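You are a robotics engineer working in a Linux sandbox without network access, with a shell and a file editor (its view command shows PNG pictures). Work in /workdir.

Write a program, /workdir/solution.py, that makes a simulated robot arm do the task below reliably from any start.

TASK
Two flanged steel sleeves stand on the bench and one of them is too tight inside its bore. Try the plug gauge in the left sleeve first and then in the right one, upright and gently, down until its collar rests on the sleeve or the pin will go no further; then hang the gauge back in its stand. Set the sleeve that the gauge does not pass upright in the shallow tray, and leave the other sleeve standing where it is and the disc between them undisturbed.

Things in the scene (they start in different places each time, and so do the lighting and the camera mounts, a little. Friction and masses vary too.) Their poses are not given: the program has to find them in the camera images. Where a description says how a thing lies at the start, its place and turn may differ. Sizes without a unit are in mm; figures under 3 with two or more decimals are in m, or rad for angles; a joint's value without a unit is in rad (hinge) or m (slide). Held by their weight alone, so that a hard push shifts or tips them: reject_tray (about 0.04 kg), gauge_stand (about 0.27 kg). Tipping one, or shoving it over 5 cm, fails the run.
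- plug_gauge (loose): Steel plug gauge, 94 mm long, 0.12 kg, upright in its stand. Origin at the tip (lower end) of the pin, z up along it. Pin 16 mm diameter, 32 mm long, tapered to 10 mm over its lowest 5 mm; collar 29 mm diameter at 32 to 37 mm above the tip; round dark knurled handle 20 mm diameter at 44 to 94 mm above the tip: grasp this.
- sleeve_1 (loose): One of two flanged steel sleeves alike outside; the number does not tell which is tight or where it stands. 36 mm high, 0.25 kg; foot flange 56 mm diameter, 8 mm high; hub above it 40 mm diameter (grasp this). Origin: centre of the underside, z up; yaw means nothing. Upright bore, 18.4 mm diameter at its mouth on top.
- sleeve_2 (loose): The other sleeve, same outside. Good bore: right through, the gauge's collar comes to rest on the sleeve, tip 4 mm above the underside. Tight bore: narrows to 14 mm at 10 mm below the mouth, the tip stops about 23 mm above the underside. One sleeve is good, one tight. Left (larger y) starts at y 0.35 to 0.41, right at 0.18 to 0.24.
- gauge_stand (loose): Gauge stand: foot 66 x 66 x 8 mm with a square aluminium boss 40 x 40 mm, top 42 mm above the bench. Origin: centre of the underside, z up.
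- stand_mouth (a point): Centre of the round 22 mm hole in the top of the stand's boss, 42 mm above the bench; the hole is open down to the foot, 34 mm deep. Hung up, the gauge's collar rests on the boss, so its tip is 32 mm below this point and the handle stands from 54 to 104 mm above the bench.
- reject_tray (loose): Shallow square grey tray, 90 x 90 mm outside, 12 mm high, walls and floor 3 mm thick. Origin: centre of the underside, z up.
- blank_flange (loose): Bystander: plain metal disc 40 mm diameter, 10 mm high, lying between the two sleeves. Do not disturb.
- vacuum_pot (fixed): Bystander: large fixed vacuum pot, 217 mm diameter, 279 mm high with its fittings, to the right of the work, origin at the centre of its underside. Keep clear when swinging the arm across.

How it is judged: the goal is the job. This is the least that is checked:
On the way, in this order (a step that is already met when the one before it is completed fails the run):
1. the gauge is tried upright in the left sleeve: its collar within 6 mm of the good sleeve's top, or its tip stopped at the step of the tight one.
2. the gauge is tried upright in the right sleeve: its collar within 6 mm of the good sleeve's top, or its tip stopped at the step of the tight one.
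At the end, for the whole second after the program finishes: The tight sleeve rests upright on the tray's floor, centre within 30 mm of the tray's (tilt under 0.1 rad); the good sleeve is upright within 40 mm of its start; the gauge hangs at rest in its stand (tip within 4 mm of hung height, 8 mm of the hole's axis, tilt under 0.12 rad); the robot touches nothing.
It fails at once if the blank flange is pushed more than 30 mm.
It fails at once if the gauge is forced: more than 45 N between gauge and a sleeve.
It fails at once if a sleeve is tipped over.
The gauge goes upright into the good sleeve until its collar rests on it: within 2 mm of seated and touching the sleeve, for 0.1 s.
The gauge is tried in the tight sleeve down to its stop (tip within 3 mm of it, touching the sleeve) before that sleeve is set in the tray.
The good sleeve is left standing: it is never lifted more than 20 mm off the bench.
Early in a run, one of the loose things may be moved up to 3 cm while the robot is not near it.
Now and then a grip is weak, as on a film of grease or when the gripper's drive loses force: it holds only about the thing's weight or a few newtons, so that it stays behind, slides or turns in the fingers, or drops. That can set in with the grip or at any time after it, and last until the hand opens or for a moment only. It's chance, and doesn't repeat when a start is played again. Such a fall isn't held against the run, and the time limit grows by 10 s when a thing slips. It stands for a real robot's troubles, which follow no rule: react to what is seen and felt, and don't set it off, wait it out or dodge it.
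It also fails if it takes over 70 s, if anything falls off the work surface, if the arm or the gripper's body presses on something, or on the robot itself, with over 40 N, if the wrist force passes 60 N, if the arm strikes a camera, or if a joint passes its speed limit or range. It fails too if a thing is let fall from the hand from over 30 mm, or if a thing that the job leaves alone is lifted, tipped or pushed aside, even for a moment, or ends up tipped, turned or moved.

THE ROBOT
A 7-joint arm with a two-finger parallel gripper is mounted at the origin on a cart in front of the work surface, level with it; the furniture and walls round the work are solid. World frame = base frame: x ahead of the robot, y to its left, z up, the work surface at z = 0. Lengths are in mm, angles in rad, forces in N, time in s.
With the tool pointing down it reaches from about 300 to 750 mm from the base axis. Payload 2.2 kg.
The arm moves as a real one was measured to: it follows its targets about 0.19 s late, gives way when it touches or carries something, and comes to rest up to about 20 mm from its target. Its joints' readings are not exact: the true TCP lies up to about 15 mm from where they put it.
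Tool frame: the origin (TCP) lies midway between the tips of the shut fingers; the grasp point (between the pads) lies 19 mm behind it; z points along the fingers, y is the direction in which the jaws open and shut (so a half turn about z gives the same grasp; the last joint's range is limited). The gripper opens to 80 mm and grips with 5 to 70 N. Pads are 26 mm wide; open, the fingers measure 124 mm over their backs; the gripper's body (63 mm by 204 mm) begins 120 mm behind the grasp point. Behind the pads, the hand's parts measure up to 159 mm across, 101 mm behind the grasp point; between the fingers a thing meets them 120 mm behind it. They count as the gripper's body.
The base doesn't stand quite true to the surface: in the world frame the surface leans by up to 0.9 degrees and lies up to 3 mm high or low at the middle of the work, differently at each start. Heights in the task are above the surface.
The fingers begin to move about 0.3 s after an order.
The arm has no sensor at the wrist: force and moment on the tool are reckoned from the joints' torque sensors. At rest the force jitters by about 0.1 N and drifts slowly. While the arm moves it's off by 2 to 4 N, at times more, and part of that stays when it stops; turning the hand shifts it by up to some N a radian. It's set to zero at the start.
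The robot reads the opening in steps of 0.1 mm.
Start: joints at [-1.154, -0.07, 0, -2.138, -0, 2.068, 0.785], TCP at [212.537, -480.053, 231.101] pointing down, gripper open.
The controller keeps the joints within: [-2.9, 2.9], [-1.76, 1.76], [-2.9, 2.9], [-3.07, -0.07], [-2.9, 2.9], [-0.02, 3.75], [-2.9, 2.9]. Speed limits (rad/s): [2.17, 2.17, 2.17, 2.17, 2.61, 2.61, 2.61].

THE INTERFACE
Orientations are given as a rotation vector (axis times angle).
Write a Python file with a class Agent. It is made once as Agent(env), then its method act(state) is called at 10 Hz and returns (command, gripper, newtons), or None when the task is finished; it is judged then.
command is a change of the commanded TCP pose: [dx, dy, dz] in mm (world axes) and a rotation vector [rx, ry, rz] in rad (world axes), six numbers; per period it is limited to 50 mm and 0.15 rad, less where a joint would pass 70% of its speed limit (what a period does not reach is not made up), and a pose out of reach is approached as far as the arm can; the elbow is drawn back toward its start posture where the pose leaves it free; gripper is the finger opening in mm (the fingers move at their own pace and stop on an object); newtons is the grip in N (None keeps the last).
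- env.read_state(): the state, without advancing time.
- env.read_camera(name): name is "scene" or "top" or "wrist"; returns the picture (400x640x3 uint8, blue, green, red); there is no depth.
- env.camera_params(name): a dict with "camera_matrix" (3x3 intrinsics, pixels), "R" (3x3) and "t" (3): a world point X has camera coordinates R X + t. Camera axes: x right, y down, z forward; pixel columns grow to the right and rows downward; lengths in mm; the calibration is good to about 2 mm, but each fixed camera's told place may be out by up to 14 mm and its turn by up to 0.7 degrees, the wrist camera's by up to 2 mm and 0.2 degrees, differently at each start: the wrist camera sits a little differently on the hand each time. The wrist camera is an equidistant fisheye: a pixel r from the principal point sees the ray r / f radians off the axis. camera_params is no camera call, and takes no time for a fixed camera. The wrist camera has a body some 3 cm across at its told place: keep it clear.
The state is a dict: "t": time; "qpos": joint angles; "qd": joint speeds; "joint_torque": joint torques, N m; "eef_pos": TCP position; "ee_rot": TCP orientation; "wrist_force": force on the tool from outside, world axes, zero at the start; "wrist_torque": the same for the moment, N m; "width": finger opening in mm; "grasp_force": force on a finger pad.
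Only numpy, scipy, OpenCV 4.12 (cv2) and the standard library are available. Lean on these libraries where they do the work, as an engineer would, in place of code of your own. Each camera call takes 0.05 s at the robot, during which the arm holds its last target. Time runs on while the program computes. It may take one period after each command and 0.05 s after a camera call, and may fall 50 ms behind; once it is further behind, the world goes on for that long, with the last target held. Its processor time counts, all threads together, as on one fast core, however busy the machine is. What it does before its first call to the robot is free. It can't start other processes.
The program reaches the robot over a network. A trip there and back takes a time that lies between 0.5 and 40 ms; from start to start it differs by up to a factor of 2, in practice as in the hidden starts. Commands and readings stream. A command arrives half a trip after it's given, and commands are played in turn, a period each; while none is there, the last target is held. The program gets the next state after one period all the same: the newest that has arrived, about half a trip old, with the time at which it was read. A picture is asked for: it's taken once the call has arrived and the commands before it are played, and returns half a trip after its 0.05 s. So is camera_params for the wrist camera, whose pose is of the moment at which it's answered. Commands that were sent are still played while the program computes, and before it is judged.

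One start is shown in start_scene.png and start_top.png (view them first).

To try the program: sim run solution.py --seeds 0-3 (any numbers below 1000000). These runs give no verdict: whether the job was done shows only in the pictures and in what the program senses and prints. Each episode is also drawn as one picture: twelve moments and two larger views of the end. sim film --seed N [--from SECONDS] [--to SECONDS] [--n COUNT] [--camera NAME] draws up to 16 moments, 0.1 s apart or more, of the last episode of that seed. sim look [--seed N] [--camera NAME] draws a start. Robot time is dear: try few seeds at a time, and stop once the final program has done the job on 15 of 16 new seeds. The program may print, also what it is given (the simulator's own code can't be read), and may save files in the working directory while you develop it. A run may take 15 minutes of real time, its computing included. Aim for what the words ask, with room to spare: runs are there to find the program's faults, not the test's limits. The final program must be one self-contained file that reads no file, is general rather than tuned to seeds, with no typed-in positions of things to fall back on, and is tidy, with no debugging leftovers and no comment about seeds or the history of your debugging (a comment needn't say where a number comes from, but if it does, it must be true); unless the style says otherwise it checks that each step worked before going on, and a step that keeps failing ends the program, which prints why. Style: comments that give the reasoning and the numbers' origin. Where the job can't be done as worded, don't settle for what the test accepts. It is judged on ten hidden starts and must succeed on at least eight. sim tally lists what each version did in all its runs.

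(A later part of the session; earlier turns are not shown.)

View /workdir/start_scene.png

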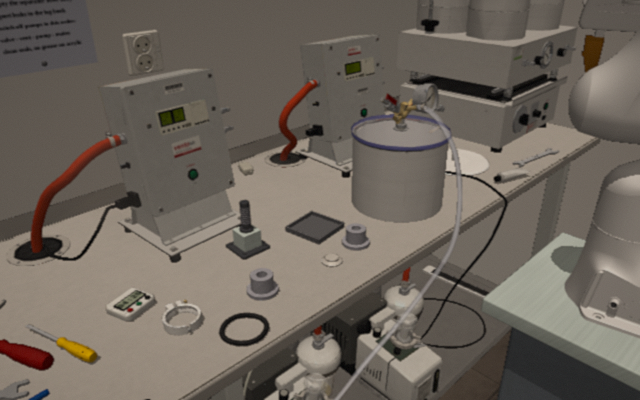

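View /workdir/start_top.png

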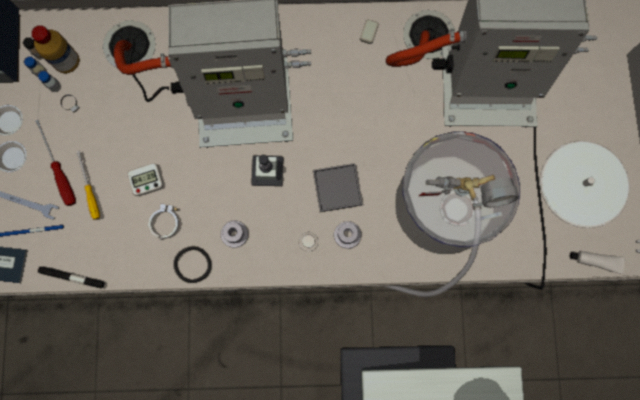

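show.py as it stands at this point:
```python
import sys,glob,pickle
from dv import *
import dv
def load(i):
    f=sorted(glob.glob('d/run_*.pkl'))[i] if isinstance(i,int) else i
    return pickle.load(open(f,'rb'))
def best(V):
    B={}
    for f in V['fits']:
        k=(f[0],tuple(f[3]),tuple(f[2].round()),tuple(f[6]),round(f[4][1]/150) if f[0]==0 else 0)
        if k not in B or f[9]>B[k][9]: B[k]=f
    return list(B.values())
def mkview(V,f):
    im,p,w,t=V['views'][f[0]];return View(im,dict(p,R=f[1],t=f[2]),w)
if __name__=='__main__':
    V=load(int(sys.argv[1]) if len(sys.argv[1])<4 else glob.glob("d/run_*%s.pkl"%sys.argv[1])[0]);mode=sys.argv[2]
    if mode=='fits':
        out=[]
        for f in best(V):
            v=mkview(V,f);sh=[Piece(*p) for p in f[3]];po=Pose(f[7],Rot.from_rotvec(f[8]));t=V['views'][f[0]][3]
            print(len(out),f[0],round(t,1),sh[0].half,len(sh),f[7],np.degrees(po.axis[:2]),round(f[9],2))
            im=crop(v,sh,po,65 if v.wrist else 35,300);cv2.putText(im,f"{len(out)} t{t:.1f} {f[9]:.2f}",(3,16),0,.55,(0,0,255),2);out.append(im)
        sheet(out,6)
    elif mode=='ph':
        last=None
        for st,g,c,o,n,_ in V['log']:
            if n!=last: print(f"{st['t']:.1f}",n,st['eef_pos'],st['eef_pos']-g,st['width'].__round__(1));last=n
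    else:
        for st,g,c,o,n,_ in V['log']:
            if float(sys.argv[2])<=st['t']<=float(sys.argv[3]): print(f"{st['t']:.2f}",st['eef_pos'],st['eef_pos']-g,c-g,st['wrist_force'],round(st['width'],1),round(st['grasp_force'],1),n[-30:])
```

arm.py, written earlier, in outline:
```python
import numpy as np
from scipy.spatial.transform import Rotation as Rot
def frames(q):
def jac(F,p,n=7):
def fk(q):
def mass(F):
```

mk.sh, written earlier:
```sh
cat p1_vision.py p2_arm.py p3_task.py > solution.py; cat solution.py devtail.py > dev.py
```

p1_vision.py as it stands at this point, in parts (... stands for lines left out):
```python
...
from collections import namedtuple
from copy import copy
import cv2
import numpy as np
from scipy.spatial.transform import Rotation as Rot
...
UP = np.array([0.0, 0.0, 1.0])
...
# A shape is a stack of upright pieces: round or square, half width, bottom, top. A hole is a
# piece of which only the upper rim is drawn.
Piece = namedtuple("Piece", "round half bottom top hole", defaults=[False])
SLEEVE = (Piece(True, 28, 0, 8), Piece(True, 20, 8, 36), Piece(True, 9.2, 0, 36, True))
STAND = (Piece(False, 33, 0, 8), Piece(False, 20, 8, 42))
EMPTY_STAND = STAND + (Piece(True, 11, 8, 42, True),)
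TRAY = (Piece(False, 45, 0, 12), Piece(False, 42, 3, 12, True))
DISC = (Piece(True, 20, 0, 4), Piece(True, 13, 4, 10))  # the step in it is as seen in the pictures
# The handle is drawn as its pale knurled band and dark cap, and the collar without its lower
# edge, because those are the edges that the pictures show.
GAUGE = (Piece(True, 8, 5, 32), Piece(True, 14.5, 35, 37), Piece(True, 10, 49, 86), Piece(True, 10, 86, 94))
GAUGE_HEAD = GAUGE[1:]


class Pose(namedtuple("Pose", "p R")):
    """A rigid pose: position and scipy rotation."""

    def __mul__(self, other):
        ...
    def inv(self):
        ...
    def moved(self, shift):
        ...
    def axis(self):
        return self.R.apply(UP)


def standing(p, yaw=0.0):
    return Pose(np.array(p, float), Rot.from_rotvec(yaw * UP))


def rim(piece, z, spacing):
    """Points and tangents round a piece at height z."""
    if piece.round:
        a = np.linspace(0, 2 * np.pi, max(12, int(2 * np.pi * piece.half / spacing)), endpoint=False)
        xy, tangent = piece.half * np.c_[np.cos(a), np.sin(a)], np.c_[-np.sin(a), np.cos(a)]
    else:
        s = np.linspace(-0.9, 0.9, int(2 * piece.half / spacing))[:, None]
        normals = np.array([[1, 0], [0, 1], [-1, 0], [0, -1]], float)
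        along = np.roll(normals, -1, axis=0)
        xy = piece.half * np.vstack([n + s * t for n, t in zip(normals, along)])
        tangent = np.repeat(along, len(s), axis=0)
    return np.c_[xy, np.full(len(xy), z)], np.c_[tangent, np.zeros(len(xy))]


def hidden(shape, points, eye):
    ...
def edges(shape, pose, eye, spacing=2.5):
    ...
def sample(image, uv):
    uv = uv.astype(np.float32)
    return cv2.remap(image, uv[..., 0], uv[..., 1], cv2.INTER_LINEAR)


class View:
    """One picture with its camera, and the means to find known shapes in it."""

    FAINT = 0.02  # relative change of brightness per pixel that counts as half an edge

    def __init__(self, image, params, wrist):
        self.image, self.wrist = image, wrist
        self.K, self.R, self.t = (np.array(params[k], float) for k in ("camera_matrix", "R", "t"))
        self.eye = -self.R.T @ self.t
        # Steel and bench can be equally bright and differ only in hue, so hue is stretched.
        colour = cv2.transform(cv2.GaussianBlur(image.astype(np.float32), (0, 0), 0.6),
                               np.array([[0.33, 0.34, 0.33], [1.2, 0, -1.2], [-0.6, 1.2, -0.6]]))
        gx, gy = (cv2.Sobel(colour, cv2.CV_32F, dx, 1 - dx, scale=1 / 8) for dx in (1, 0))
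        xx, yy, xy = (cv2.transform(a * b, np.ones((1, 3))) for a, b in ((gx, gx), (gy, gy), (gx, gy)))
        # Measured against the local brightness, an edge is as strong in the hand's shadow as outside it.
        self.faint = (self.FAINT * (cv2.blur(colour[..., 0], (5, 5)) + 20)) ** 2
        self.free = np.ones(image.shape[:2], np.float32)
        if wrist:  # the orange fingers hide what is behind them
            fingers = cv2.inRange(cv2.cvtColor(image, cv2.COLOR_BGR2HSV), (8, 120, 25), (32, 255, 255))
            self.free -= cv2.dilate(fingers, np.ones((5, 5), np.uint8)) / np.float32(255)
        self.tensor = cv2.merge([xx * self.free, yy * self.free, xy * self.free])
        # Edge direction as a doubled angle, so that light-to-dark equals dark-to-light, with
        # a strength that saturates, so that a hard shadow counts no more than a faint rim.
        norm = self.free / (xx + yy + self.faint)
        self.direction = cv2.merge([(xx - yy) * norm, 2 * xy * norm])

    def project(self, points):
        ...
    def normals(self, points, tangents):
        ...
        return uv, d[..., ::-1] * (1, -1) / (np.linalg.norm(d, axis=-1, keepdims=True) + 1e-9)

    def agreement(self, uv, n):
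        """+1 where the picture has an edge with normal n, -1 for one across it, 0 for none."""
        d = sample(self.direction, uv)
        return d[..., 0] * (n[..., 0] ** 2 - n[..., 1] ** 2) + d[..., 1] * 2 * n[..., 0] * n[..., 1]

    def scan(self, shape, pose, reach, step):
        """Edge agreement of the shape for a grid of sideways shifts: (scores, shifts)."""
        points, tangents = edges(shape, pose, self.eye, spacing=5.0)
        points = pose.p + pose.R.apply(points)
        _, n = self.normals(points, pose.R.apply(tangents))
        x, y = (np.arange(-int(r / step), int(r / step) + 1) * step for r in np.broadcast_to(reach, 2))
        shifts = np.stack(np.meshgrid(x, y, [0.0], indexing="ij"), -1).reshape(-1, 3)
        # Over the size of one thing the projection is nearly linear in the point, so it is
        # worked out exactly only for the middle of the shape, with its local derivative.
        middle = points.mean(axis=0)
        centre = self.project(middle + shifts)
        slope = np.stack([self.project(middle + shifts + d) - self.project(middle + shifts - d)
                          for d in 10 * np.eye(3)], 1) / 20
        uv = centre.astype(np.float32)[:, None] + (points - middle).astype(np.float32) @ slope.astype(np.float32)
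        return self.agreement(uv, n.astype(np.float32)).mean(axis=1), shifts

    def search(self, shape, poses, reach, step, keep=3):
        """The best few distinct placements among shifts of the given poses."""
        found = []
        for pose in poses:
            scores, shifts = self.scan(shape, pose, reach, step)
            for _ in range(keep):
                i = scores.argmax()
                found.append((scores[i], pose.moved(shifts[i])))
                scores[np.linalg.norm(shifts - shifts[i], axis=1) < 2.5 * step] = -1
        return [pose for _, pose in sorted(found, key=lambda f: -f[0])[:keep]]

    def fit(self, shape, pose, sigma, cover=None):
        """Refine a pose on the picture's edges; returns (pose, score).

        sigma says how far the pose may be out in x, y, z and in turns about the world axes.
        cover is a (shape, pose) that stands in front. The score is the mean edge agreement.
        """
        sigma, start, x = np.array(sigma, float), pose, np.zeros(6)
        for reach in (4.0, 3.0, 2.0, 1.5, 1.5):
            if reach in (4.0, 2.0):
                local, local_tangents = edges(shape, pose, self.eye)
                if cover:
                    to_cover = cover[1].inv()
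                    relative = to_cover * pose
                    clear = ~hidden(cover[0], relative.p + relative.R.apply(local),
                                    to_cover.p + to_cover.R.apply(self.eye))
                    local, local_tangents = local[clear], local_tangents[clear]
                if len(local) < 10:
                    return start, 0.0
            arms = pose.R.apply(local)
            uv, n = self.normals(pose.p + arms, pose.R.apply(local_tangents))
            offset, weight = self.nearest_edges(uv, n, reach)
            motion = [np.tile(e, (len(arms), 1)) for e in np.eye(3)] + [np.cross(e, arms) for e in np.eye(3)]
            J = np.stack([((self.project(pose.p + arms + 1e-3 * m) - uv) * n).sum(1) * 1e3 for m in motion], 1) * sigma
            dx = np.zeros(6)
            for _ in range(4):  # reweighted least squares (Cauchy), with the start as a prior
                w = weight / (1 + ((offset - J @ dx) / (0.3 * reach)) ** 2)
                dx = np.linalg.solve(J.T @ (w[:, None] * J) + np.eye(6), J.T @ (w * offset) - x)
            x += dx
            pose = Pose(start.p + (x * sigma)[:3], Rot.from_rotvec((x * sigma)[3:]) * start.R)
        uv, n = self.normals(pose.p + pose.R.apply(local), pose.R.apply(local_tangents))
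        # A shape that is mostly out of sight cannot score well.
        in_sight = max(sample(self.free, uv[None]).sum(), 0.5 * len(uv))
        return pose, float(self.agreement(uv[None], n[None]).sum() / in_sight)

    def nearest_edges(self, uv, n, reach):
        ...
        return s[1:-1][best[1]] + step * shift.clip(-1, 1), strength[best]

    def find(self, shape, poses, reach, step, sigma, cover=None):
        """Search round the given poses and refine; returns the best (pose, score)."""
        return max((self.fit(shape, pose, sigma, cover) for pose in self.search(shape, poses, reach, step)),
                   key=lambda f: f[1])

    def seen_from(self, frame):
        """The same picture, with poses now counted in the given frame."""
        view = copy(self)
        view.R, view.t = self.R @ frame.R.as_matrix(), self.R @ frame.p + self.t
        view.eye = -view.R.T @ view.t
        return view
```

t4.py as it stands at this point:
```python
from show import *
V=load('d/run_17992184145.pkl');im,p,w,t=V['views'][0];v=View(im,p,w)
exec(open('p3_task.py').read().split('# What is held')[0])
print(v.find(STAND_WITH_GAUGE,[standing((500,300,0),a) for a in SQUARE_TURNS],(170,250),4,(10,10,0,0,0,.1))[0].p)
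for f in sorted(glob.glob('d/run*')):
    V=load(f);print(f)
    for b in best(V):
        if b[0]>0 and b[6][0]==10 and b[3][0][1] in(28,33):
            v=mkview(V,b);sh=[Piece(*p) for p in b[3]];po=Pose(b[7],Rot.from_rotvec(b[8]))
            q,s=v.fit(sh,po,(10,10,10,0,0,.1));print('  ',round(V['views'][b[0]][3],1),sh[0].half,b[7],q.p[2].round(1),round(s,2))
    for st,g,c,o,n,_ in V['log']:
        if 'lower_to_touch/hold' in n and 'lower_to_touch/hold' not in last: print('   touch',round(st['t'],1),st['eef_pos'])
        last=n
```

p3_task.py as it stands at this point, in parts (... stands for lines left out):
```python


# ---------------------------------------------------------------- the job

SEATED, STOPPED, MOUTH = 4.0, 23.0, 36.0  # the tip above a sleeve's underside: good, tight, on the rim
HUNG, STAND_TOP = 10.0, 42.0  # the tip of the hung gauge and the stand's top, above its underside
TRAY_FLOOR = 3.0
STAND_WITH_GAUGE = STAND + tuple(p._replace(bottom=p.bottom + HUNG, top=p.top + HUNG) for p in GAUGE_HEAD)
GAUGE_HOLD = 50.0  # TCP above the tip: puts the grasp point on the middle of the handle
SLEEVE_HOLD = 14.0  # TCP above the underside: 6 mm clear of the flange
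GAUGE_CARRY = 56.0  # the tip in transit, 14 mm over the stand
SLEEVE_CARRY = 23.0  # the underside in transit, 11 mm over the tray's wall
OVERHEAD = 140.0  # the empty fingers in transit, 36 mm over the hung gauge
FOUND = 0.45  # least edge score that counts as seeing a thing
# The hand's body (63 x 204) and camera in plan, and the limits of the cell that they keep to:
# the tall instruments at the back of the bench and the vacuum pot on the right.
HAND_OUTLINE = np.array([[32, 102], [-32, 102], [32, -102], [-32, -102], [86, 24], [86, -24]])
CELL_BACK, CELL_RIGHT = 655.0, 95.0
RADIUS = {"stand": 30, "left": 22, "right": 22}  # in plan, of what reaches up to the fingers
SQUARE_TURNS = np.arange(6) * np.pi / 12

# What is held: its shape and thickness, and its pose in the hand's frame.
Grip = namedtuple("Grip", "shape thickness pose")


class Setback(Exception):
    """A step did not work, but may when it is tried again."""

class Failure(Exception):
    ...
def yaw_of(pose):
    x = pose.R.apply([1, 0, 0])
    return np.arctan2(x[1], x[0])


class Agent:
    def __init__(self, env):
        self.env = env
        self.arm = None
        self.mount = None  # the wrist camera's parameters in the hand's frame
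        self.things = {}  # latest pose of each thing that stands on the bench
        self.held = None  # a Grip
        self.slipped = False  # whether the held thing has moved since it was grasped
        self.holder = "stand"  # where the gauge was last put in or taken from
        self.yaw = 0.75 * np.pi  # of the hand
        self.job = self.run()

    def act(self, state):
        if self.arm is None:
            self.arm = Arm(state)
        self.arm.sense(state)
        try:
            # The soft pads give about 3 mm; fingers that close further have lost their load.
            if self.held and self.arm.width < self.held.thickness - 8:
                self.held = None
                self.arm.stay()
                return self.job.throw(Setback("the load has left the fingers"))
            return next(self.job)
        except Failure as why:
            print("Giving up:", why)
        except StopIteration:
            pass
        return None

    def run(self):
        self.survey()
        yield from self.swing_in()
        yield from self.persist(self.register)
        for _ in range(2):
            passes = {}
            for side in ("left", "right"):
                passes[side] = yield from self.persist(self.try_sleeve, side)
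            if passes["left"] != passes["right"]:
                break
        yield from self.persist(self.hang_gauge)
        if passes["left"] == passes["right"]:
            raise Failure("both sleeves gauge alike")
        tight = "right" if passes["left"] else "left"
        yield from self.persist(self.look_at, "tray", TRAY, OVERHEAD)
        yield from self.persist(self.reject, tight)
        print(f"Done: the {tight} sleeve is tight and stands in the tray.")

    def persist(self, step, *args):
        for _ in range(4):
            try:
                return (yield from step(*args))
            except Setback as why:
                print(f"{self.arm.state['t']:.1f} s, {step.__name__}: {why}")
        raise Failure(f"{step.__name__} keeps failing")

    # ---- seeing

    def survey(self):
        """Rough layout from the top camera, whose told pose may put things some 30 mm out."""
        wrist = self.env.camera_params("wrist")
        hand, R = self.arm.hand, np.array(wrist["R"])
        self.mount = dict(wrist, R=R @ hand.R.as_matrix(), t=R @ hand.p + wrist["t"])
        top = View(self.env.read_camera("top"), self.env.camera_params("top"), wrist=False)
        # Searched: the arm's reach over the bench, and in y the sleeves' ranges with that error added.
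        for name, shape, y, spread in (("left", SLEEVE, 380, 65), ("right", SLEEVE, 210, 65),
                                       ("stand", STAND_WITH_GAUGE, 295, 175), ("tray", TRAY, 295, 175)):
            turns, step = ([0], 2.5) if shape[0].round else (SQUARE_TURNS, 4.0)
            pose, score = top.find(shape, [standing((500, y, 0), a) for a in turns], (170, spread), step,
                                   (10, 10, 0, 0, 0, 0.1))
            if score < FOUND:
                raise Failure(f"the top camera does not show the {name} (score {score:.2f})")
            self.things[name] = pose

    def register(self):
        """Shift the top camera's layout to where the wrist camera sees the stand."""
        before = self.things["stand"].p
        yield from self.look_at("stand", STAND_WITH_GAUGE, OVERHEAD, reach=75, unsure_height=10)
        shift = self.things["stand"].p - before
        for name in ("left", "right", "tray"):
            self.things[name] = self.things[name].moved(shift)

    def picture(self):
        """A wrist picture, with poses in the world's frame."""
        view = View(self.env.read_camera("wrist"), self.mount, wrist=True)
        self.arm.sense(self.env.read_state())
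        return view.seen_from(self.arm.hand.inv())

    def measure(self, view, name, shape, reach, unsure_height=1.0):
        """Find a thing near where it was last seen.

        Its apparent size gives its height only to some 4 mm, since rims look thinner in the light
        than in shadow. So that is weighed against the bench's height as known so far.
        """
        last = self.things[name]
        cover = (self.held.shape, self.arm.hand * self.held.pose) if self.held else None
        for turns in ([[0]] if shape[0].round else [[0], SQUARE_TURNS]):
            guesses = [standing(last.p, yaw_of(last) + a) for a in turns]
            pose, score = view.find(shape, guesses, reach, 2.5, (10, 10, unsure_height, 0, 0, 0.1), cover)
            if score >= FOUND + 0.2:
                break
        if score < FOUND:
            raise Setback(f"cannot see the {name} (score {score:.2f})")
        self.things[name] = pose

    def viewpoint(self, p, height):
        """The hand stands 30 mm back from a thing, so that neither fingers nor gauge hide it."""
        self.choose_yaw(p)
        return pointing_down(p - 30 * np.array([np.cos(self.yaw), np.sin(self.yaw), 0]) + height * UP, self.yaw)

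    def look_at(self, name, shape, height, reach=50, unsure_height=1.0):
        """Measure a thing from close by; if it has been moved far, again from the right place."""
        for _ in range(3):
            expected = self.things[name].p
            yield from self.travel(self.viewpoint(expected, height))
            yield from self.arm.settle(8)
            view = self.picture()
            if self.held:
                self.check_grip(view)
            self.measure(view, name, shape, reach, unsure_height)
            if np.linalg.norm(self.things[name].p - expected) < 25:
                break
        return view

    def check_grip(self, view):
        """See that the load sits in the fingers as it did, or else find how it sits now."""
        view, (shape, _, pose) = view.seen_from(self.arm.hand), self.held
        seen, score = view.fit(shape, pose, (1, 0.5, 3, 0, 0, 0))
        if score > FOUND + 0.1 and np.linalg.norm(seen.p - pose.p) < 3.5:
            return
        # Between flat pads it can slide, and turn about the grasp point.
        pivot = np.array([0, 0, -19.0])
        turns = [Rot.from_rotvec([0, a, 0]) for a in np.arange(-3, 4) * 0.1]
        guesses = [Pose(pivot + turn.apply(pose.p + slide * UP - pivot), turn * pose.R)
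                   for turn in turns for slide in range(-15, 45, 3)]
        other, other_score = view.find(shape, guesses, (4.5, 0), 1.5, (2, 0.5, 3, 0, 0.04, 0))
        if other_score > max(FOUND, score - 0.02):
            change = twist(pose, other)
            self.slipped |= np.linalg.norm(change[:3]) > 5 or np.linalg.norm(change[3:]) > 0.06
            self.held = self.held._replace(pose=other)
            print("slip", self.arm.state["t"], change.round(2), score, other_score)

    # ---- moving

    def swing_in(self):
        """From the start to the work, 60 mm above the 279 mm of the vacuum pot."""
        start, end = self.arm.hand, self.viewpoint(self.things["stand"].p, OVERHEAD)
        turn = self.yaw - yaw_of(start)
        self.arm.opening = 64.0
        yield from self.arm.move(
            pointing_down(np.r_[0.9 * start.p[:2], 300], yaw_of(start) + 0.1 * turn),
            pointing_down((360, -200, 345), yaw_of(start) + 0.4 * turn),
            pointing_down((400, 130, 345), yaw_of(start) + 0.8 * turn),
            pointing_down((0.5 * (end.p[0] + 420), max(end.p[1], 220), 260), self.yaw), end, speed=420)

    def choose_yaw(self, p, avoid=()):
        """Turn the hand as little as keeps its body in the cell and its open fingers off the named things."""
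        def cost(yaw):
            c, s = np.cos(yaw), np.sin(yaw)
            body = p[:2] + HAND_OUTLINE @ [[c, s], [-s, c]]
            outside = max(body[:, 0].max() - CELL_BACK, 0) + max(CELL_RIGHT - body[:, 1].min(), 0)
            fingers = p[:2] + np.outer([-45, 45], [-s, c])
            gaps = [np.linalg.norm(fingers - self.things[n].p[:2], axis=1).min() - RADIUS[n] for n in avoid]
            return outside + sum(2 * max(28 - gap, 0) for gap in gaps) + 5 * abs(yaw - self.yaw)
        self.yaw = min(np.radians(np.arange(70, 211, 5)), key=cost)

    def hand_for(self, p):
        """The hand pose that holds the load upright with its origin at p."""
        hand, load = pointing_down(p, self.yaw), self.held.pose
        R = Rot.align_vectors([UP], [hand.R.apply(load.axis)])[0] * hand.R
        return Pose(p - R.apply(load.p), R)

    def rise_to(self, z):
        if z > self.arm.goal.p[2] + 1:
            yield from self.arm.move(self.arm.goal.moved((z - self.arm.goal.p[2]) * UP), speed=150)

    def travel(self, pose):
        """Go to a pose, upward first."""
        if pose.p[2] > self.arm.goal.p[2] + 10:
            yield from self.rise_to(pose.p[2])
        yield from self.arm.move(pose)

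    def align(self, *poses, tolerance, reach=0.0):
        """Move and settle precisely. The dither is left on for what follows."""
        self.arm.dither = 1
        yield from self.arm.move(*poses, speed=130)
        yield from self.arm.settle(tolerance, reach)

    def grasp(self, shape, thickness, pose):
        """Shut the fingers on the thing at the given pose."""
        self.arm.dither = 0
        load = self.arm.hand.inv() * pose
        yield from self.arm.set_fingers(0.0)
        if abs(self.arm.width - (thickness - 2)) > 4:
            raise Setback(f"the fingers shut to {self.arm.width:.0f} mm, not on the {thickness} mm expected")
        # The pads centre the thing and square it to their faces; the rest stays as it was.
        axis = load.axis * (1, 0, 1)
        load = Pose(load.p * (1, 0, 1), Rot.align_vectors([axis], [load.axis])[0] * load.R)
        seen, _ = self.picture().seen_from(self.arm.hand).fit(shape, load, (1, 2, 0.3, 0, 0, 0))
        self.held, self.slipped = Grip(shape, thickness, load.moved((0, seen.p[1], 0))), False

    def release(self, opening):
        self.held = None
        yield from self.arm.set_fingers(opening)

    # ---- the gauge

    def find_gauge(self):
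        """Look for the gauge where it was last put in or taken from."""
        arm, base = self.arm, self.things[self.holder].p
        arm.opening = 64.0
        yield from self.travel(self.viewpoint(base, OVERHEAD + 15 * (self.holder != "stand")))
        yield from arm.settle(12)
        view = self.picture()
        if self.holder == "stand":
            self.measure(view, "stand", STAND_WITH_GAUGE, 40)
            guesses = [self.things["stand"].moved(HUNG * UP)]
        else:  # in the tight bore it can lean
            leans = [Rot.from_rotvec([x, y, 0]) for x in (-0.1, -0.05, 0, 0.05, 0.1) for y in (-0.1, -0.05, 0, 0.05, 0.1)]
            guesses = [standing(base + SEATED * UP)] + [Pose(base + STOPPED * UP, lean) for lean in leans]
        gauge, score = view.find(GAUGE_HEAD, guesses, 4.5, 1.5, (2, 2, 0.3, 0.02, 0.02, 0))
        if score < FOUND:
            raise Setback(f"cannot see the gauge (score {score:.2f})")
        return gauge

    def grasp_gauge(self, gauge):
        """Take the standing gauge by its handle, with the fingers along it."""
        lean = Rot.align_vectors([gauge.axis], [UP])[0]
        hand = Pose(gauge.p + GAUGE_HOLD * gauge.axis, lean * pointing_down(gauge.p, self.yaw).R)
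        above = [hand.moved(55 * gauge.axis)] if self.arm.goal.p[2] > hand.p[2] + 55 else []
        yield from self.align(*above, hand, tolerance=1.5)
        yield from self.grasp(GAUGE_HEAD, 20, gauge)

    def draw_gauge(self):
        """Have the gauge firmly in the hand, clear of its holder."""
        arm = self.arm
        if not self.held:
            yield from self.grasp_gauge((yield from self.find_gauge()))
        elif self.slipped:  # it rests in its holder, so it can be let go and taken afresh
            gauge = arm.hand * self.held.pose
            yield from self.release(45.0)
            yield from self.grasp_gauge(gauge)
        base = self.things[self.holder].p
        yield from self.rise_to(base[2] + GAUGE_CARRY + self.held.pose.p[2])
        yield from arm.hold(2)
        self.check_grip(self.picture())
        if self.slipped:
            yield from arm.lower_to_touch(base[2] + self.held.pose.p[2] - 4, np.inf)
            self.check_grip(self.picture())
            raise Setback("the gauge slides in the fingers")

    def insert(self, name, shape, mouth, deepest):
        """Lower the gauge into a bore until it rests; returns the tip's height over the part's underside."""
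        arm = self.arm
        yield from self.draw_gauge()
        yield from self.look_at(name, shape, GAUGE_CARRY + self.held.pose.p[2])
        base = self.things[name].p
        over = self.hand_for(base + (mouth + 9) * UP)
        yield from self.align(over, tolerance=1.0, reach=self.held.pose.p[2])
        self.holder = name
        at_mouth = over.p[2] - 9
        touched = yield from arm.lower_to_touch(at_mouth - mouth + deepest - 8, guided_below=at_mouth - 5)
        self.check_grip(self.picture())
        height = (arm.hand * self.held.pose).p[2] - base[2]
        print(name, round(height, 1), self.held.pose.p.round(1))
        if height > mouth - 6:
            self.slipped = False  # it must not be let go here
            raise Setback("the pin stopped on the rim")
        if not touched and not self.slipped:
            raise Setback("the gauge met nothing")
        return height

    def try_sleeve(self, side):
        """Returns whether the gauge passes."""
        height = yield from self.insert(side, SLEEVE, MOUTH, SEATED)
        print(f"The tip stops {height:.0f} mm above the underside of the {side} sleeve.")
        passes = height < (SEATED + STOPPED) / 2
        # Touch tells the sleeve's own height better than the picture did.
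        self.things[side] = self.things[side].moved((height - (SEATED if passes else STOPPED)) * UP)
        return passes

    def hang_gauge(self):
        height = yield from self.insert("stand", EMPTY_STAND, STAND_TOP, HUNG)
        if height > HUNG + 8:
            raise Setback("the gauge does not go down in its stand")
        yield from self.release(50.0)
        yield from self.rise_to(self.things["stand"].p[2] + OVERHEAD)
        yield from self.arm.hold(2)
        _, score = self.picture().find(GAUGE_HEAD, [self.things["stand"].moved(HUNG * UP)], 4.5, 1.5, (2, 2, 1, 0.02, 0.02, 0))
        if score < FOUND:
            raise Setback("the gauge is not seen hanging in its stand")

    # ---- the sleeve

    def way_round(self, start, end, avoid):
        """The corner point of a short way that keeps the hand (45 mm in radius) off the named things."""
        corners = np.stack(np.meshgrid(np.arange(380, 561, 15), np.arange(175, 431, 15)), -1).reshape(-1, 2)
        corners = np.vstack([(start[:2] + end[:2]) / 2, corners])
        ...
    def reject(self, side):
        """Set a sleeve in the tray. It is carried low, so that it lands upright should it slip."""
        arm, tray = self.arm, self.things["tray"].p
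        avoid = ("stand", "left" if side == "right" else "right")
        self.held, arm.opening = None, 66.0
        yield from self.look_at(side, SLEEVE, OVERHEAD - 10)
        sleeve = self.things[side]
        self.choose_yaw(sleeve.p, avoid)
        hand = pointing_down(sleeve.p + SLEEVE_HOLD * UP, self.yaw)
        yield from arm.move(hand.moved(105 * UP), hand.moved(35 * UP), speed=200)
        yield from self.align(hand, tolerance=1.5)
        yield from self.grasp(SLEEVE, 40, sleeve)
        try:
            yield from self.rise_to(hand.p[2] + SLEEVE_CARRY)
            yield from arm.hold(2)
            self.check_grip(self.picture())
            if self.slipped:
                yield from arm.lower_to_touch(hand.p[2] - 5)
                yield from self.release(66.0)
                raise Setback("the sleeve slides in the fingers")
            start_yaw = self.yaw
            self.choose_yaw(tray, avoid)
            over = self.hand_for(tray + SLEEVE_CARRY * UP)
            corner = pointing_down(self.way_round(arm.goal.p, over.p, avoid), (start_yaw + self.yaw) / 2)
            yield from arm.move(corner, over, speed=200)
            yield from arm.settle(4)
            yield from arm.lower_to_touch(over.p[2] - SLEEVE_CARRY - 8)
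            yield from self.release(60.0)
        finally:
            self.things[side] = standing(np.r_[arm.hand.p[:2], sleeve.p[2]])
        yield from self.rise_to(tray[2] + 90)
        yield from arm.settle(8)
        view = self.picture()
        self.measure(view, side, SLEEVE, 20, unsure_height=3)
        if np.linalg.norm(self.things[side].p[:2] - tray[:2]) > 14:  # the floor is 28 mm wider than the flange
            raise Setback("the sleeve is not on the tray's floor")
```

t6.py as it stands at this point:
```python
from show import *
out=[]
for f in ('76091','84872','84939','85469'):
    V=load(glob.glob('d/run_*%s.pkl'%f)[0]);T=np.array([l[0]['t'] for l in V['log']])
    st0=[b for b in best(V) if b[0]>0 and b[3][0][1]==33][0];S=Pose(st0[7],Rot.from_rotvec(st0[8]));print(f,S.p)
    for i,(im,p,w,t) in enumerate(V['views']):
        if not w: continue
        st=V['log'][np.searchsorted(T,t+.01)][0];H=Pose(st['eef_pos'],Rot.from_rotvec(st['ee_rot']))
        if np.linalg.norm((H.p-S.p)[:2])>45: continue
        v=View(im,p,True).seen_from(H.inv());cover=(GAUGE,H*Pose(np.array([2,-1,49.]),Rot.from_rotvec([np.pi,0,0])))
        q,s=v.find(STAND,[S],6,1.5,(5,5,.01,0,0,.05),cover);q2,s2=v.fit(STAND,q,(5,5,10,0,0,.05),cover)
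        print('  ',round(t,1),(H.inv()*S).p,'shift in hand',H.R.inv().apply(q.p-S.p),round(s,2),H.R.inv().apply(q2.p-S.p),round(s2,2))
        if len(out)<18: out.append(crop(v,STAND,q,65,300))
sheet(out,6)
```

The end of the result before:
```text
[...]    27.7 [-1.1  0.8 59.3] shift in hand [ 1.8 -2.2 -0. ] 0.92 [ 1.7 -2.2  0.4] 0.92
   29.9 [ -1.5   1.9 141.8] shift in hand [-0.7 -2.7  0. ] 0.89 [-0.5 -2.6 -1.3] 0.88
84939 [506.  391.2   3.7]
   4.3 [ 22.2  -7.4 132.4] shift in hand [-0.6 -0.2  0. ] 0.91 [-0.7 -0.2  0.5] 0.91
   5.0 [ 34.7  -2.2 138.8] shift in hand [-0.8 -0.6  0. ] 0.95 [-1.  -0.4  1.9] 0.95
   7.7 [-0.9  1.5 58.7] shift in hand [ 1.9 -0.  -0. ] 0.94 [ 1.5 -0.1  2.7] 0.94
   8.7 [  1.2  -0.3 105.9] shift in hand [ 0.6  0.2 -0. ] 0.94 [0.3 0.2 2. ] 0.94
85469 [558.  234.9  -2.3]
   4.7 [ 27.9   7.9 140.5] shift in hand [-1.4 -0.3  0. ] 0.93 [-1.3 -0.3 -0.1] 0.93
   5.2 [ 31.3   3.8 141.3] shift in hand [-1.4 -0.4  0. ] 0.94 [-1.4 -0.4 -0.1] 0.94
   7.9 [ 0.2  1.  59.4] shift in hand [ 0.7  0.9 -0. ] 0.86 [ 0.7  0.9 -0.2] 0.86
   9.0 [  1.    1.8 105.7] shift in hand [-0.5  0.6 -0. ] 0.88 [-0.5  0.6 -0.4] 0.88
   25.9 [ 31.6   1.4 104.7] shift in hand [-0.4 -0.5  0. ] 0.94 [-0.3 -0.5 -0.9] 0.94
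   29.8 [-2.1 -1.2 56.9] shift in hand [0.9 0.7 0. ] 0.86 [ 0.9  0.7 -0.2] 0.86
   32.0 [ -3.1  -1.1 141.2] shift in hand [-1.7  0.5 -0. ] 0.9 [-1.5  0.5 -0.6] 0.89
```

```bash
cd /workdir; python3 - <<'E'
s=open('p1_vision.py').read()
s=s.replace('''# The handle is drawn as its pale knurled band and dark cap, and the collar without its lower
# edge, because those are the edges that the pictures show.
GAUGE = (Piece(True, 8, 5, 32), Piece(True, 14.5, 35, 37), Piece(True, 10, 49, 86), Piece(True, 10, 86, 94))
''','''# The handle is drawn as its pale knurled band and dark cap, and the collar thinner than it is,
# because those are the edges that the pictures show.
GAUGE = (Piece(True, 8, 5, 32), Piece(True, 14.5, 33, 35), Piece(True, 10, 49, 88), Piece(True, 10, 88, 94))
''')
s=s.replace("DISC = (Piece(True, 20, 0, 4), Piece(True, 13, 4, 10))  # the step in it is as seen in the pictures\n","")
s=s.replace("    FAINT = 0.02  # relative change of brightness per pixel that counts as half an edge\n\n","")
s=s.replace("        self.faint = (self.FAINT * (","        # This much change per pixel counts as half an edge; the top camera is the noisier.\n        self.faint = ((0.012 if wrist else 0.02) * (")
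a=s.index("    def find(");b=s.index("    def seen_from")
s=s[:a]+'''    def find(self, shape, poses, reach, step, sigma, cover=None, keep=3):
        """Search round the given poses and refine; returns a few (pose, score), the best first."""
        return sorted((self.fit(shape, pose, sigma, cover) for pose in self.search(shape, poses, reach, step, keep)),
                      key=lambda f: -f[1])

    def pick(self, shape, poses, sigma):
        """Refine the likeliest of many similar poses (one Pose of arrays); returns (pose, score)."""
        middle = len(poses.p) // 2
        points, tangents = edges(shape, Pose(poses.p[middle], poses.R[middle]), self.eye, spacing=3.5)
        turns = poses.R.as_matrix().transpose(0, 2, 1)
        scores = self.agreement(*self.normals(poses.p[:, None] + points @ turns, tangents @ turns)).mean(axis=1)
        return max((self.fit(shape, Pose(poses.p[i], poses.R[i]), sigma) for i in np.argsort(-scores)[:4]),
                   key=lambda f: f[1])

'''+s[b:]
s=s.replace("reach, step, keep=3):\n        \"\"\"The best few","reach, step, keep):\n        \"\"\"The best few")
s=s.replace('''def rim(piece''','''def variations(pose, pivot, x=0, y=0, z=0, about_x=0, about_y=0):
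    """The pose with every combination of the given turns about a pivot and shifts, as one Pose of arrays."""
    grid = np.stack(np.meshgrid(x, y, z, about_x, about_y, 0), -1).reshape(-1, 6).astype(float)
    turns = Rot.from_rotvec(grid[:, 3:])
    return Pose(pivot + turns.apply(pose.p + grid[:, :3] - pivot), turns * pose.R)


def spread(limit, step):
    return np.arange(-int(limit / step + 1e-6), int(limit / step + 1e-6) + 1) * step


def rim(piece''',1)
s=s.replace("x, y = (np.arange(-int(r / step), int(r / step) + 1) * step for r in np.broadcast_to(reach, 2))","x, y = (spread(r, step) for r in np.broadcast_to(reach, 2))")
open('p1_vision.py','w').write(s)
E
cat > t7.py <<'E'
from show import *
import time
exec(open('p3_task.py').read().split('# What is held')[0])
out=[];D=Rot.from_rotvec([np.pi,0,0])
for f,z,idx in (('76091',49.3,[2,3,4,6,7,8,9,10,11,12]),('84872',48.8,range(4,13)),('84939',49.1,[3,4,5,6]),('85469',48.9,range(3,14))):
    V=load(glob.glob('d/run_*%s.pkl'%f)[0]);held=None;print(f)
    for i in idx:
        im,p,w,t=V['views'][i];v=View(im,p,True)
        if held is None:
            p0=Pose(np.array([0,0,z]),D);held,s=v.pick(GAUGE_HEAD,variations(p0,p0.p,x=spread(6,1),y=spread(3,1.5),about_y=spread(.15,.025)),(2,2,.1,0,.03,0));print(' grasp',held.p,np.degrees(held.axis[0]).round(1),round(s,2));out.append(crop(v,GAUGE_HEAD,held,45,300));continue
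        q,s=v.fit(GAUGE_HEAD,held,(.3,.3,3,0,0,0));t0=time.time()
        q2,s2=v.pick(GAUGE_HEAD,variations(held,np.array([0,0,-19.]),z=np.arange(-16,45,1.5),about_y=spread(.35,.025)),(.7,.3,2,0,.02,0))
        print('  ',t.__round__(1),q.p,round(s,2),'|',q2.p,np.degrees(q2.axis[0]).round(1),round(s2,2),round(time.time()-t0,2))
V=load('d/run_17992184939.pkl')
for i,b in enumerate(best(V)):
    if b[0] in(10,11):
        v=mkview(V,b)
        for h in (SEATED,STOPPED):
            p0=standing([393.2,307.9,1+h]);t0=time.time()
            q,s=v.pick(GAUGE_HEAD,variations(p0,p0.p+10*UP,x=spread(4,2),y=spread(4,2),about_x=spread(.15,.03),about_y=spread(.15,.03)),(2,2,1.5,.03,.03,0));print(q.p,np.degrees(q.axis),s,time.time()-t0);out.append(crop(v,GAUGE_HEAD,q,45,300))
sheet(out,4)
for f in sorted(glob.glob('d/run*')):
    V=load(f);print(f)
    for b in best(V):
        if b[0]>0 and b[6][0]==10:
            v=mkview(V,b);sh=[Piece(*p) for p in b[3]];po=Pose(b[7],Rot.from_rotvec(b[8]))
            r=v.find(sh,[po],50,2.5,(10,10,1,0,0,.1),keep=8);print('  ',sh[0].half,round(r[0][1],2),max([round(s,2) for q,s in r if np.linalg.norm(q.p-r[0][0].p)>4]+[0]),end='')
    print()
E
python3 t7.py
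```

View /workdir/m.png

```text
76091
 grasp [ 0.  -1.  49.3] 1.7 0.87
   9.7 [-0.  -1.  49.4] 0.69 | [-1.  -1.  49.9] 2.3 0.75 0.05
   11.7 [ 0.  -1.  49.2] 0.86 | [-0.  -1.1 49.3] 1.8 0.86 0.05
   17.2 [ 0.1 -1.1 49. ] 0.83 | [ 0.9 -1.  48.1] 1.5 0.84 0.05
   18.0 [ 0.  -1.  49.2] 0.86 | [ 0.8 -1.  48.5] 1.4 0.86 0.05
   20.1 [ 0.1 -1.  48.9] 0.83 | [ 0.4 -1.  49.7] 1.3 0.84 0.05
   24.3 [ 0.  -1.1 48.9] 0.9 | [ 0.2 -1.1 48.5] 1.8 0.89 0.06
   25.5 [ 0.  -1.  48.9] 0.76 | [ 1.4 -1.1 48.5] 1.0 0.76 0.05
   27.4 [-0.1 -1.  49.4] 0.66 | [-1.2 -1.  49.8] 2.4 0.71 0.06
   32.4 [-0.  -1.  49.4] 0.86 | [ 0.6 -1.1 50. ] 1.2 0.86 0.05
84872
 grasp [ 0.5 -3.  48.7] 0.6 0.84
   9.8 [ 0.4 -3.  48.9] 0.71 | [-0.6 -3.  49.4] 1.2 0.73 0.06
   10.9 [ 0.4 -3.  48.9] 0.81 | [ 1.2 -2.9 49.9] -0.2 0.81 0.05
   14.4 [ 0.4 -3.  48.9] 0.83 | [ 0.3 -3.  49.1] 0.7 0.83 0.05
   15.5 [ 0.5 -2.9 48.6] 0.75 | [-0.6 -3.  49.2] 1.2 0.76 0.05
   17.4 [ 0.4 -3.  48.9] 0.81 | [ 1.2 -3.  49.9] -0.2 0.8 0.05
   20.3 [ 0.4 -3.  48.8] 0.82 | [ 0.5 -3.  48.6] 0.7 0.82 0.06
   21.2 [ 0.4 -3.  48.9] 0.75 | [ 0.3 -3.  48.5] 0.8 0.76 0.06
   23.1 [ 0.4 -3.  49. ] 0.78 | [ 0.4 -3.  48.5] 0.8 0.79 0.05
84939
 grasp [ 1.6 -1.2 49.1] 0.9 0.91
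   8.7 [ 1.5 -1.2 49.4] 0.7 | [-1.6 -1.3 92.5] 2.6 0.59 0.05
   10.3 [ 1.6 -1.2 49.3] 0.82 | [ 2.3 -1.2 50.8] -0.0 0.84 0.05
   12.8 [ 1.6 -1.2 49.4] 0.84 | [ 2.5 -1.2 49.7] 0.1 0.85 0.06
85469
 grasp [ 0.7 -1.6 48.9] 2.2 0.87
   9.0 [ 0.6 -1.6 49.1] 0.66 | [-0.1 -1.6 49. ] 2.8 0.69 0.06
   10.9 [ 0.9 -1.6 54.5] 0.88 | [ 0.9 -1.7 55.4] 2.0 0.87 0.06
   15.0 [ 0.9 -1.7 54.4] 0.88 | [ 1.5 -1.7 55.7] 1.5 0.88 0.06
   17.3 [ 0.4 -1.5 44.9] 0.78 | [ 0.2 -1.5 44.9] 2.4 0.78 0.05
   18.3 [ 0.4 -1.5 45.1] 0.78 | [ 0.2 -1.5 45.2] 2.4 0.77 0.05
   20.0 [ 0.4 -1.5 45.1] 0.79 | [ 0.9 -1.5 44.8] 1.9 0.8 0.06
   23.3 [ 0.4 -1.6 44.8] 0.79 | [ 1.  -1.5 44.5] 1.9 0.79 0.05
   24.1 [ 0.4 -1.5 45. ] 0.78 | [ 0.2 -1.6 45.3] 2.3 0.77 0.05
   25.9 [ 0.4 -1.5 45.2] 0.58 | [-0.4 -1.6 44.7] 2.9 0.62 0.05
   29.8 [ 0.4 -1.6 45. ] 0.78 | [ 0.  -1.6 45.6] 2.3 0.78 0.05
[386.9 309.4   5.6] [ 7.7 -4.2 56.6] 0.5633235658719193 0.6734364032745361
[394.7 301.5  22.8] [10.1 -1.7 56.4] 0.790675302951983 0.08520364761352539
[388.5 311.9   5.8] [ 5.2 -7.8 56.5] 0.564223067501931 0.09264564514160156
[393.4 302.3  22.6] [ 7.7 -7.6 56.3] 0.8317306347477773 0.2504739761352539
d/run_17992176091.pkl
   33 0.9 0.48   28 0.79 0.48   28 0.82 0.46   28 0.82 0.5   33 0.91 0.61   45 0.78 0.35   28 0.72 0.41   28 0.76 0.33
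d/run_17992184145.pkl

d/run_17992184872.pkl
   33 0.86 0.44   33 0.86 0.46   33 0.87 0.46   28 0.78 0.37   28 0.83 0.3   33 0.93 0.45   45 0.77 0.36   28 0.73 0.35   28 0.87 0.4
d/run_17992184939.pkl
   33 0.89 0.32   33 0.92 0.44   28 0.84 0.48
d/run_17992185469.pkl
   33 0.87 0.38   33 0.84 0.32   28 0.66 0.33   28 0.57 0.29   33 0.89 0.51   45 0.81 0.63   28 0.65 0.37   28 0.66 0.49   28 0.67 0.41   28 0.65 0.44
```

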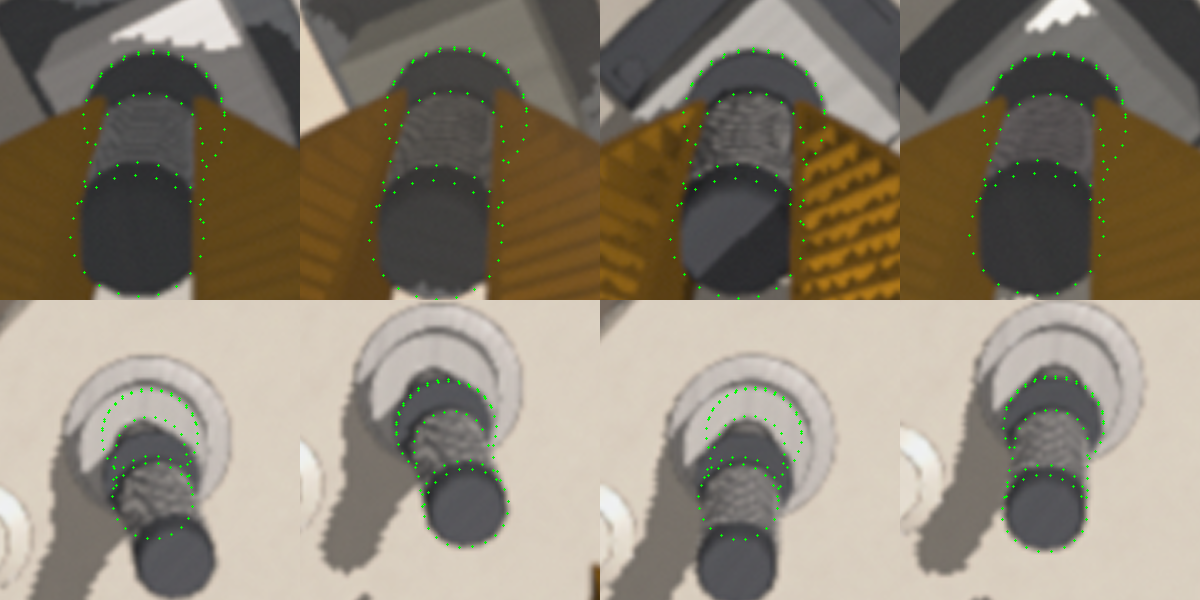

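```bash
cd /workdir; python3 - <<'E'
s=open('p1_vision.py').read()
s=s.replace('''        scores = self.agreement(*self.normals(poses.p[:, None] + points @ turns, tangents @ turns)).mean(axis=1)
''','''        scores = self.score(*self.normals(poses.p[:, None] + points @ turns, tangents @ turns))
''').replace("np.argsort(-scores)[:4]","np.argsort(-scores)[:5]")
s=s.replace('''        # A shape that is mostly out of sight cannot score well.
        in_sight = max(sample(self.free, uv[None]).sum(), 0.5 * len(uv))
        return pose, float(self.agreement(uv[None], n[None]).sum() / in_sight)
''','''        return pose, float(self.score(uv[None], n[None])[0])
''')
s=s.replace('''    def scan(self''','''    def score(self, uv, n):
        """Mean agreement of each row's points that are in sight; at least half of them should be."""
        return self.agreement(uv, n).sum(axis=1) / np.maximum(sample(self.free, uv).sum(axis=1), 0.5 * uv.shape[1])

    def scan(self''')
open('p1_vision.py','w').write(s)
s=open('p3_task.py').read()
def rep(a,b):
    global s
    assert s.count(a)==1,(a,s.count(a));s=s.replace(a,b)
def between(a,b,c):
    global s
    i=s.index(a);j=s.index(b,i);s=s[:i]+c+s[j:]
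rep("SLEEVE_HOLD = 14.0  # TCP above the underside: 6 mm","SLEEVE_HOLD = 15.0  # TCP above the underside: 7 mm")
rep('''            # The soft pads give about 3 mm; fingers that close further have lost their load.
            if self.held and self.arm.width < self.held.thickness - 8:''','''            if self.held and self.arm.width < 0.4 * self.held.thickness:''')
between("        for _ in range(2):\n            passes","        yield from self.persist(self.look_at",'''        for _ in range(2):
            stops = {}
            for side in ("left", "right"):
                stops[side] = yield from self.persist(self.try_sleeve, side)
            # The two stops lie 19 mm apart. Comparing them cancels most of the error in height.
            good, tight = sorted(stops, key=stops.get)
            clear = abs(stops[tight] - stops[good] - (STOPPED - SEATED)) < 8
            if clear:
                break
        yield from self.persist(self.hang_gauge)
        if not clear:
            raise Failure("the two depths are not those of a good and a tight bore")
        # Touch has told the sleeve's height better than the pictures did.
        self.things[tight] = self.things[tight].moved((stops[tight] - STOPPED) * UP)
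''')
between("        # Searched: the arm","    def register",'''        # The work's part of the bench is searched, with room for that error. The stand comes
        # first, because from above it could pass for a sleeve.
        middle, reach, flat = (490, 310, 0), (190, 210), (10, 10, 0, 0, 0, 0.1)
        for name, shape in (("stand", STAND_WITH_GAUGE), ("tray", TRAY)):
            pose, score = top.find(shape, [standing(middle, a) for a in SQUARE_TURNS], reach, 4.0, flat)[0]
            if score < FOUND:
                raise Failure(f"the top camera does not show the {name} (score {score:.2f})")
            self.things[name] = pose
        sleeves = []
        for pose, score in top.find(SLEEVE, [standing((490, 295, 0))], (190, 175), 2.5, flat, keep=8):
            if score > FOUND and all(np.linalg.norm(pose.p - q.p) > 45 for q in sleeves + [self.things["stand"]]):
                sleeves.append(pose)
        if len(sleeves) < 2:
            raise Failure("the top camera does not show both sleeves")
        self.things["right"], self.things["left"] = sorted(sleeves[:2], key=lambda pose: pose.p[1])

''')
rep('''reach, 2.5, (10, 10, unsure_height, 0, 0, 0.1), cover)''','''reach, 2.5, (10, 10, unsure_height, 0, 0, 0.1), cover)[0]''')
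between('''        """See that the load sits''',"    # ---- moving",'''        """See whether the load has moved in the fingers, and how it sits now; returns whether it has."""
        view, (shape, _, pose) = view.seen_from(self.arm.hand), self.held
        # Between flat pads it can only slide, and turn about the grasp point.
        seen, score = view.fit(shape, pose, (0.3, 0.3, 3, 0, 0, 0))
        if score < FOUND + 0.1 or abs(seen.p[2] - pose.p[2]) > 2:
            guesses = variations(pose, GRASP_POINT, z=np.arange(-18, 45, 1.5), about_y=spread(0.35, 0.025))
            other, other_score = view.pick(shape, guesses, (0.5, 0.3, 2, 0, 0.02, 0))
            if other_score > score + 0.1:
                seen, score = other, other_score
        if score < FOUND or np.linalg.norm(seen.p - pose.p) < 2:
            return False
        self.held = self.held._replace(pose=seen)
        print(f"{self.arm.state['t']:.1f} s: the load has moved {np.linalg.norm(seen.p - pose.p):.0f} mm in the fingers")
        return True

''')
rep("        self.slipped = False  # whether the held thing has moved since it was grasped\n","        self.loose = False  # whether the gauge has to be let go and taken afresh\n")
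rep("TRAY_FLOOR = 3.0\n","")
rep("GAUGE_HOLD = 50.0","GRASP_POINT = np.array([0, 0, -19.0])  # in the hand's frame\nGAUGE_HOLD = 50.0")
between("        # The pads centre the thing","    def release",'''        # The pads centre the thing and square it to their faces. How far it reaches past the
        # fingertips is known from its height; the picture tells the rest.
        load = Pose(load.p * (1, 0, 1), Rot.align_vectors([load.axis * (1, 0, 1)], [load.axis])[0] * load.R)
        guesses = variations(load, load.p, x=spread(7, 1), y=spread(3, 1.5), about_y=spread(lean, 0.025))
        seen, score = self.picture().seen_from(self.arm.hand).pick(shape, guesses, (2, 2, 0.1, 0, lean / 4, 0))
        if score < FOUND:
            raise Setback(f"the thing is not seen between the fingers (score {score:.2f})")
        self.held, self.loose = Grip(shape, thickness, seen), False

''')
rep('''pose):
        """Shut the fingers on the thing at the given pose."""''','''pose, lean):
        """Shut the fingers on the thing at the given pose, from which it may lean by so much."""''')
between("        if self.holder == \"stand\":\n","    # ---- the sleeve",'''        if self.holder == "stand":
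            self.measure(view, "stand", STAND_WITH_GAUGE, 40)
        gauge, score = self.gauge_in_holder(view)
        if score < FOUND + 0.15:
            raise Setback(f"cannot see the gauge (score {score:.2f})")
        return gauge

    def gauge_in_holder(self, view):
        """Fit the gauge as it would rest in its holder. In the tight bore it can lean by 0.2 rad."""
        found = []
        for height, lean in [(HUNG, 0)] if self.holder == "stand" else [(SEATED, 0), (STOPPED, 0.21)]:
            pose = standing(self.things[self.holder].p + height * UP)
            guesses = variations(pose, pose.p + 10 * UP, x=spread(4, 2), y=spread(4, 2),
                                 about_x=spread(lean, 0.03), about_y=spread(lean, 0.03))
            found.append(view.pick(GAUGE_HEAD, guesses, (2, 2, 0.2 + 4 * lean, 0.02, 0.02, 0)))
        return max(found, key=lambda f: f[1])

    def grasp_gauge(self, gauge):
        """Take the standing gauge by its handle, with the fingers along it."""
        lean = Rot.align_vectors([gauge.axis], [UP])[0]
        if lean.magnitude() < 0.06:  # within the error of the hand's own readings
            lean = Rot.identity()
        hand = Pose(gauge.p + GAUGE_HOLD * gauge.axis, lean * pointing_down(gauge.p, self.yaw).R)
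        above = [hand.moved(55 * gauge.axis)] if self.arm.goal.p[2] > hand.p[2] + 55 else []
        yield from self.align(*above, hand, tolerance=1.5)
        yield from self.grasp(GAUGE_HEAD, 20, gauge, lean=0.15)

    def draw_gauge(self):
        """Have the gauge firmly in the hand, clear of its holder."""
        arm = self.arm
        if not self.held:
            yield from self.grasp_gauge((yield from self.find_gauge()))
        elif self.loose:  # it rests in its holder, so it can be let go
            gauge = arm.hand * self.held.pose
            yield from self.release(40.0)
            yield from self.grasp_gauge(gauge)
        base, tip = self.things[self.holder].p, (arm.goal * self.held.pose).p
        if tip[2] > base[2] + GAUGE_CARRY - 3:
            return
        yield from arm.move(self.hand_for(tip), self.hand_for(np.r_[tip[:2], base[2] + GAUGE_CARRY]), speed=150)
        yield from arm.hold(2)
        if self.check_grip(self.picture()):
            self.loose = yield from arm.lower_to_touch(base[2] + self.held.pose.p[2] - 4, np.inf)
            self.check_grip(self.picture())
            raise Setback("the gauge slides in the fingers")

    def insert(self, name, shape, mouth, deepest):
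        """Lower the gauge into a bore until it rests; returns the tip's height over the part's underside."""
        arm = self.arm
        yield from self.draw_gauge()
        yield from self.look_at(name, shape, GAUGE_CARRY + self.held.pose.p[2])
        base = self.things[name].p
        over = self.hand_for(base + (mouth + 9) * UP)
        yield from self.rise_to(over.p[2])
        yield from self.align(over, tolerance=1.0, reach=self.held.pose.p[2])
        self.holder = name
        at_mouth = over.p[2] - 9
        touched = yield from arm.lower_to_touch(at_mouth - mouth + deepest - 10, guided_below=at_mouth - 5)
        gave_way = self.check_grip(self.picture())
        height = (arm.hand * self.held.pose).p[2] - base[2]
        if height > mouth - 5.5:
            raise Setback("the pin stopped on the rim")
        if not touched and not gave_way:
            raise Setback("the gauge met nothing")
        self.loose = gave_way or self.held.pose.p[2] > GAUGE_HOLD + 15
        return height

    def try_sleeve(self, side):
        height = yield from self.insert(side, SLEEVE, MOUTH, SEATED)
        print(f"The tip stops {height:.0f} mm above the underside of the {side} sleeve.")
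        return height

    def hang_gauge(self):
        height = yield from self.insert("stand", EMPTY_STAND, STAND_TOP, HUNG)
        if height > HUNG + 8:
            raise Setback("the gauge does not go down in its stand")
        yield from self.release(50.0)
        yield from self.rise_to(self.things["stand"].p[2] + OVERHEAD)
        yield from self.arm.hold(2)
        if self.gauge_in_holder(self.picture())[1] < FOUND:
            raise Setback("the gauge is not seen hanging in its stand")

''')
rep("self.grasp(SLEEVE, 40, sleeve)","self.grasp(SLEEVE, 40, sleeve, lean=0.03)")
rep('''            self.check_grip(self.picture())
            if self.slipped:
''','''            if self.check_grip(self.picture()):
''')
open('p3_task.py','w').write(s)
E
sh mk.sh; sim run dev.py --seeds 2-7
```

```text
seed 2: ran (43.62 s, 1.0 s of it while the program computed)
  peaks (forces smoothed over 0.04 s; joint_speed as a share of its limit): {'wrist_N': 5.48, 'joint_speed': 0.55}
  printed:
    The tip stops 19 mm above the underside of the left sleeve.
    The tip stops 0 mm above the underside of the right sleeve.
    Done: the left sleeve is tight and stands in the tray.
    /workdir/d/run_17992189375.pkl
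seed 3: ran (58.33 s, 1.2 s of it while the program computed)
  peaks (forces smoothed over 0.04 s; joint_speed as a share of its limit): {'wrist_N': 7.49, 'joint_speed': 0.55}
  printed:
    The tip stops 2 mm above the underside of the left sleeve.
    The tip stops 17 mm above the underside of the right sleeve.
    36.9 s: the load has moved 2 mm in the fingers
    39.4 s, reject: the sleeve slides in the fingers
    45.5 s: the load has moved 19 mm in the fingers
    45.6 s, reject: the load has left the fingers
    Done: the right sleeve is tight and stands in the tray.
    /workdir/d/run_17992189778.pkl
seed 4: ran (43.26 s, 1.07 s of it while the program computed)
  peaks (forces smoothed over 0.04 s; joint_speed as a share of its limit): {'wrist_N': 6.55, 'joint_speed': 0.62}
  printed:
    The tip stops 23 mm above the underside of the left sleeve.
    The tip stops 5 mm above the underside of the right sleeve.
    Done: the left sleeve is tight and stands in the tray.
    /workdir/d/run_17992189444.pkl
seed 5: ran (42.81 s, 0.72 s of it while the program computed)
  peaks (forces smoothed over 0.04 s; joint_speed as a share of its limit): {'wrist_N': 6.21, 'joint_speed': 0.56}
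  printed:
    The tip stops 7 mm above the underside of the left sleeve.
    The tip stops 22 mm above the underside of the right sleeve.
    Done: the right sleeve is tight and stands in the tray.
    /workdir/d/run_17992189433.pkl
seed 6: ran (59.76 s, 1.19 s of it while the program computed)
  peaks (forces smoothed over 0.04 s; joint_speed as a share of its limit): {'wrist_N': 5.15, 'joint_speed': 0.59}
  printed:
    The tip stops 23 mm above the underside of the left sleeve.
    The tip stops 4 mm above the underside of the right sleeve.
    35.0 s: the load has moved 2 mm in the fingers
    37.3 s, reject: the sleeve slides in the fingers
    43.3 s: the load has moved 2 mm in the fingers
    45.8 s, reject: the sleeve slides in the fingers
    Done: the left sleeve is tight and stands in the tray.
    /workdir/d/run_17992190449.pkl
seed 7: ran (45.12 s, 0.69 s of it while the program computed)
  peaks (forces smoothed over 0.04 s; joint_speed as a share of its limit): {'wrist_N': 6.05, 'joint_speed': 0.6}
  printed:
    The tip stops 5 mm above the underside of the left sleeve.
    The tip stops 21 mm above the underside of the right sleeve.
    Done: the right sleeve is tight and stands in the tray.
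    /workdir/d/run_17992190310.pkl
seed 2 drawn, picture: /workdir/pics/film_13_2.png
seed 3 drawn, picture: /workdir/pics/film_13_3.png
seed 4 drawn, picture: /workdir/pics/film_13_4.png
seed 5 drawn, picture: /workdir/pics/film_13_5.png
seed 6 drawn, picture: /workdir/pics/film_13_6.png
seed 7 drawn, picture: /workdir/pics/film_13_7.png
6 run
```

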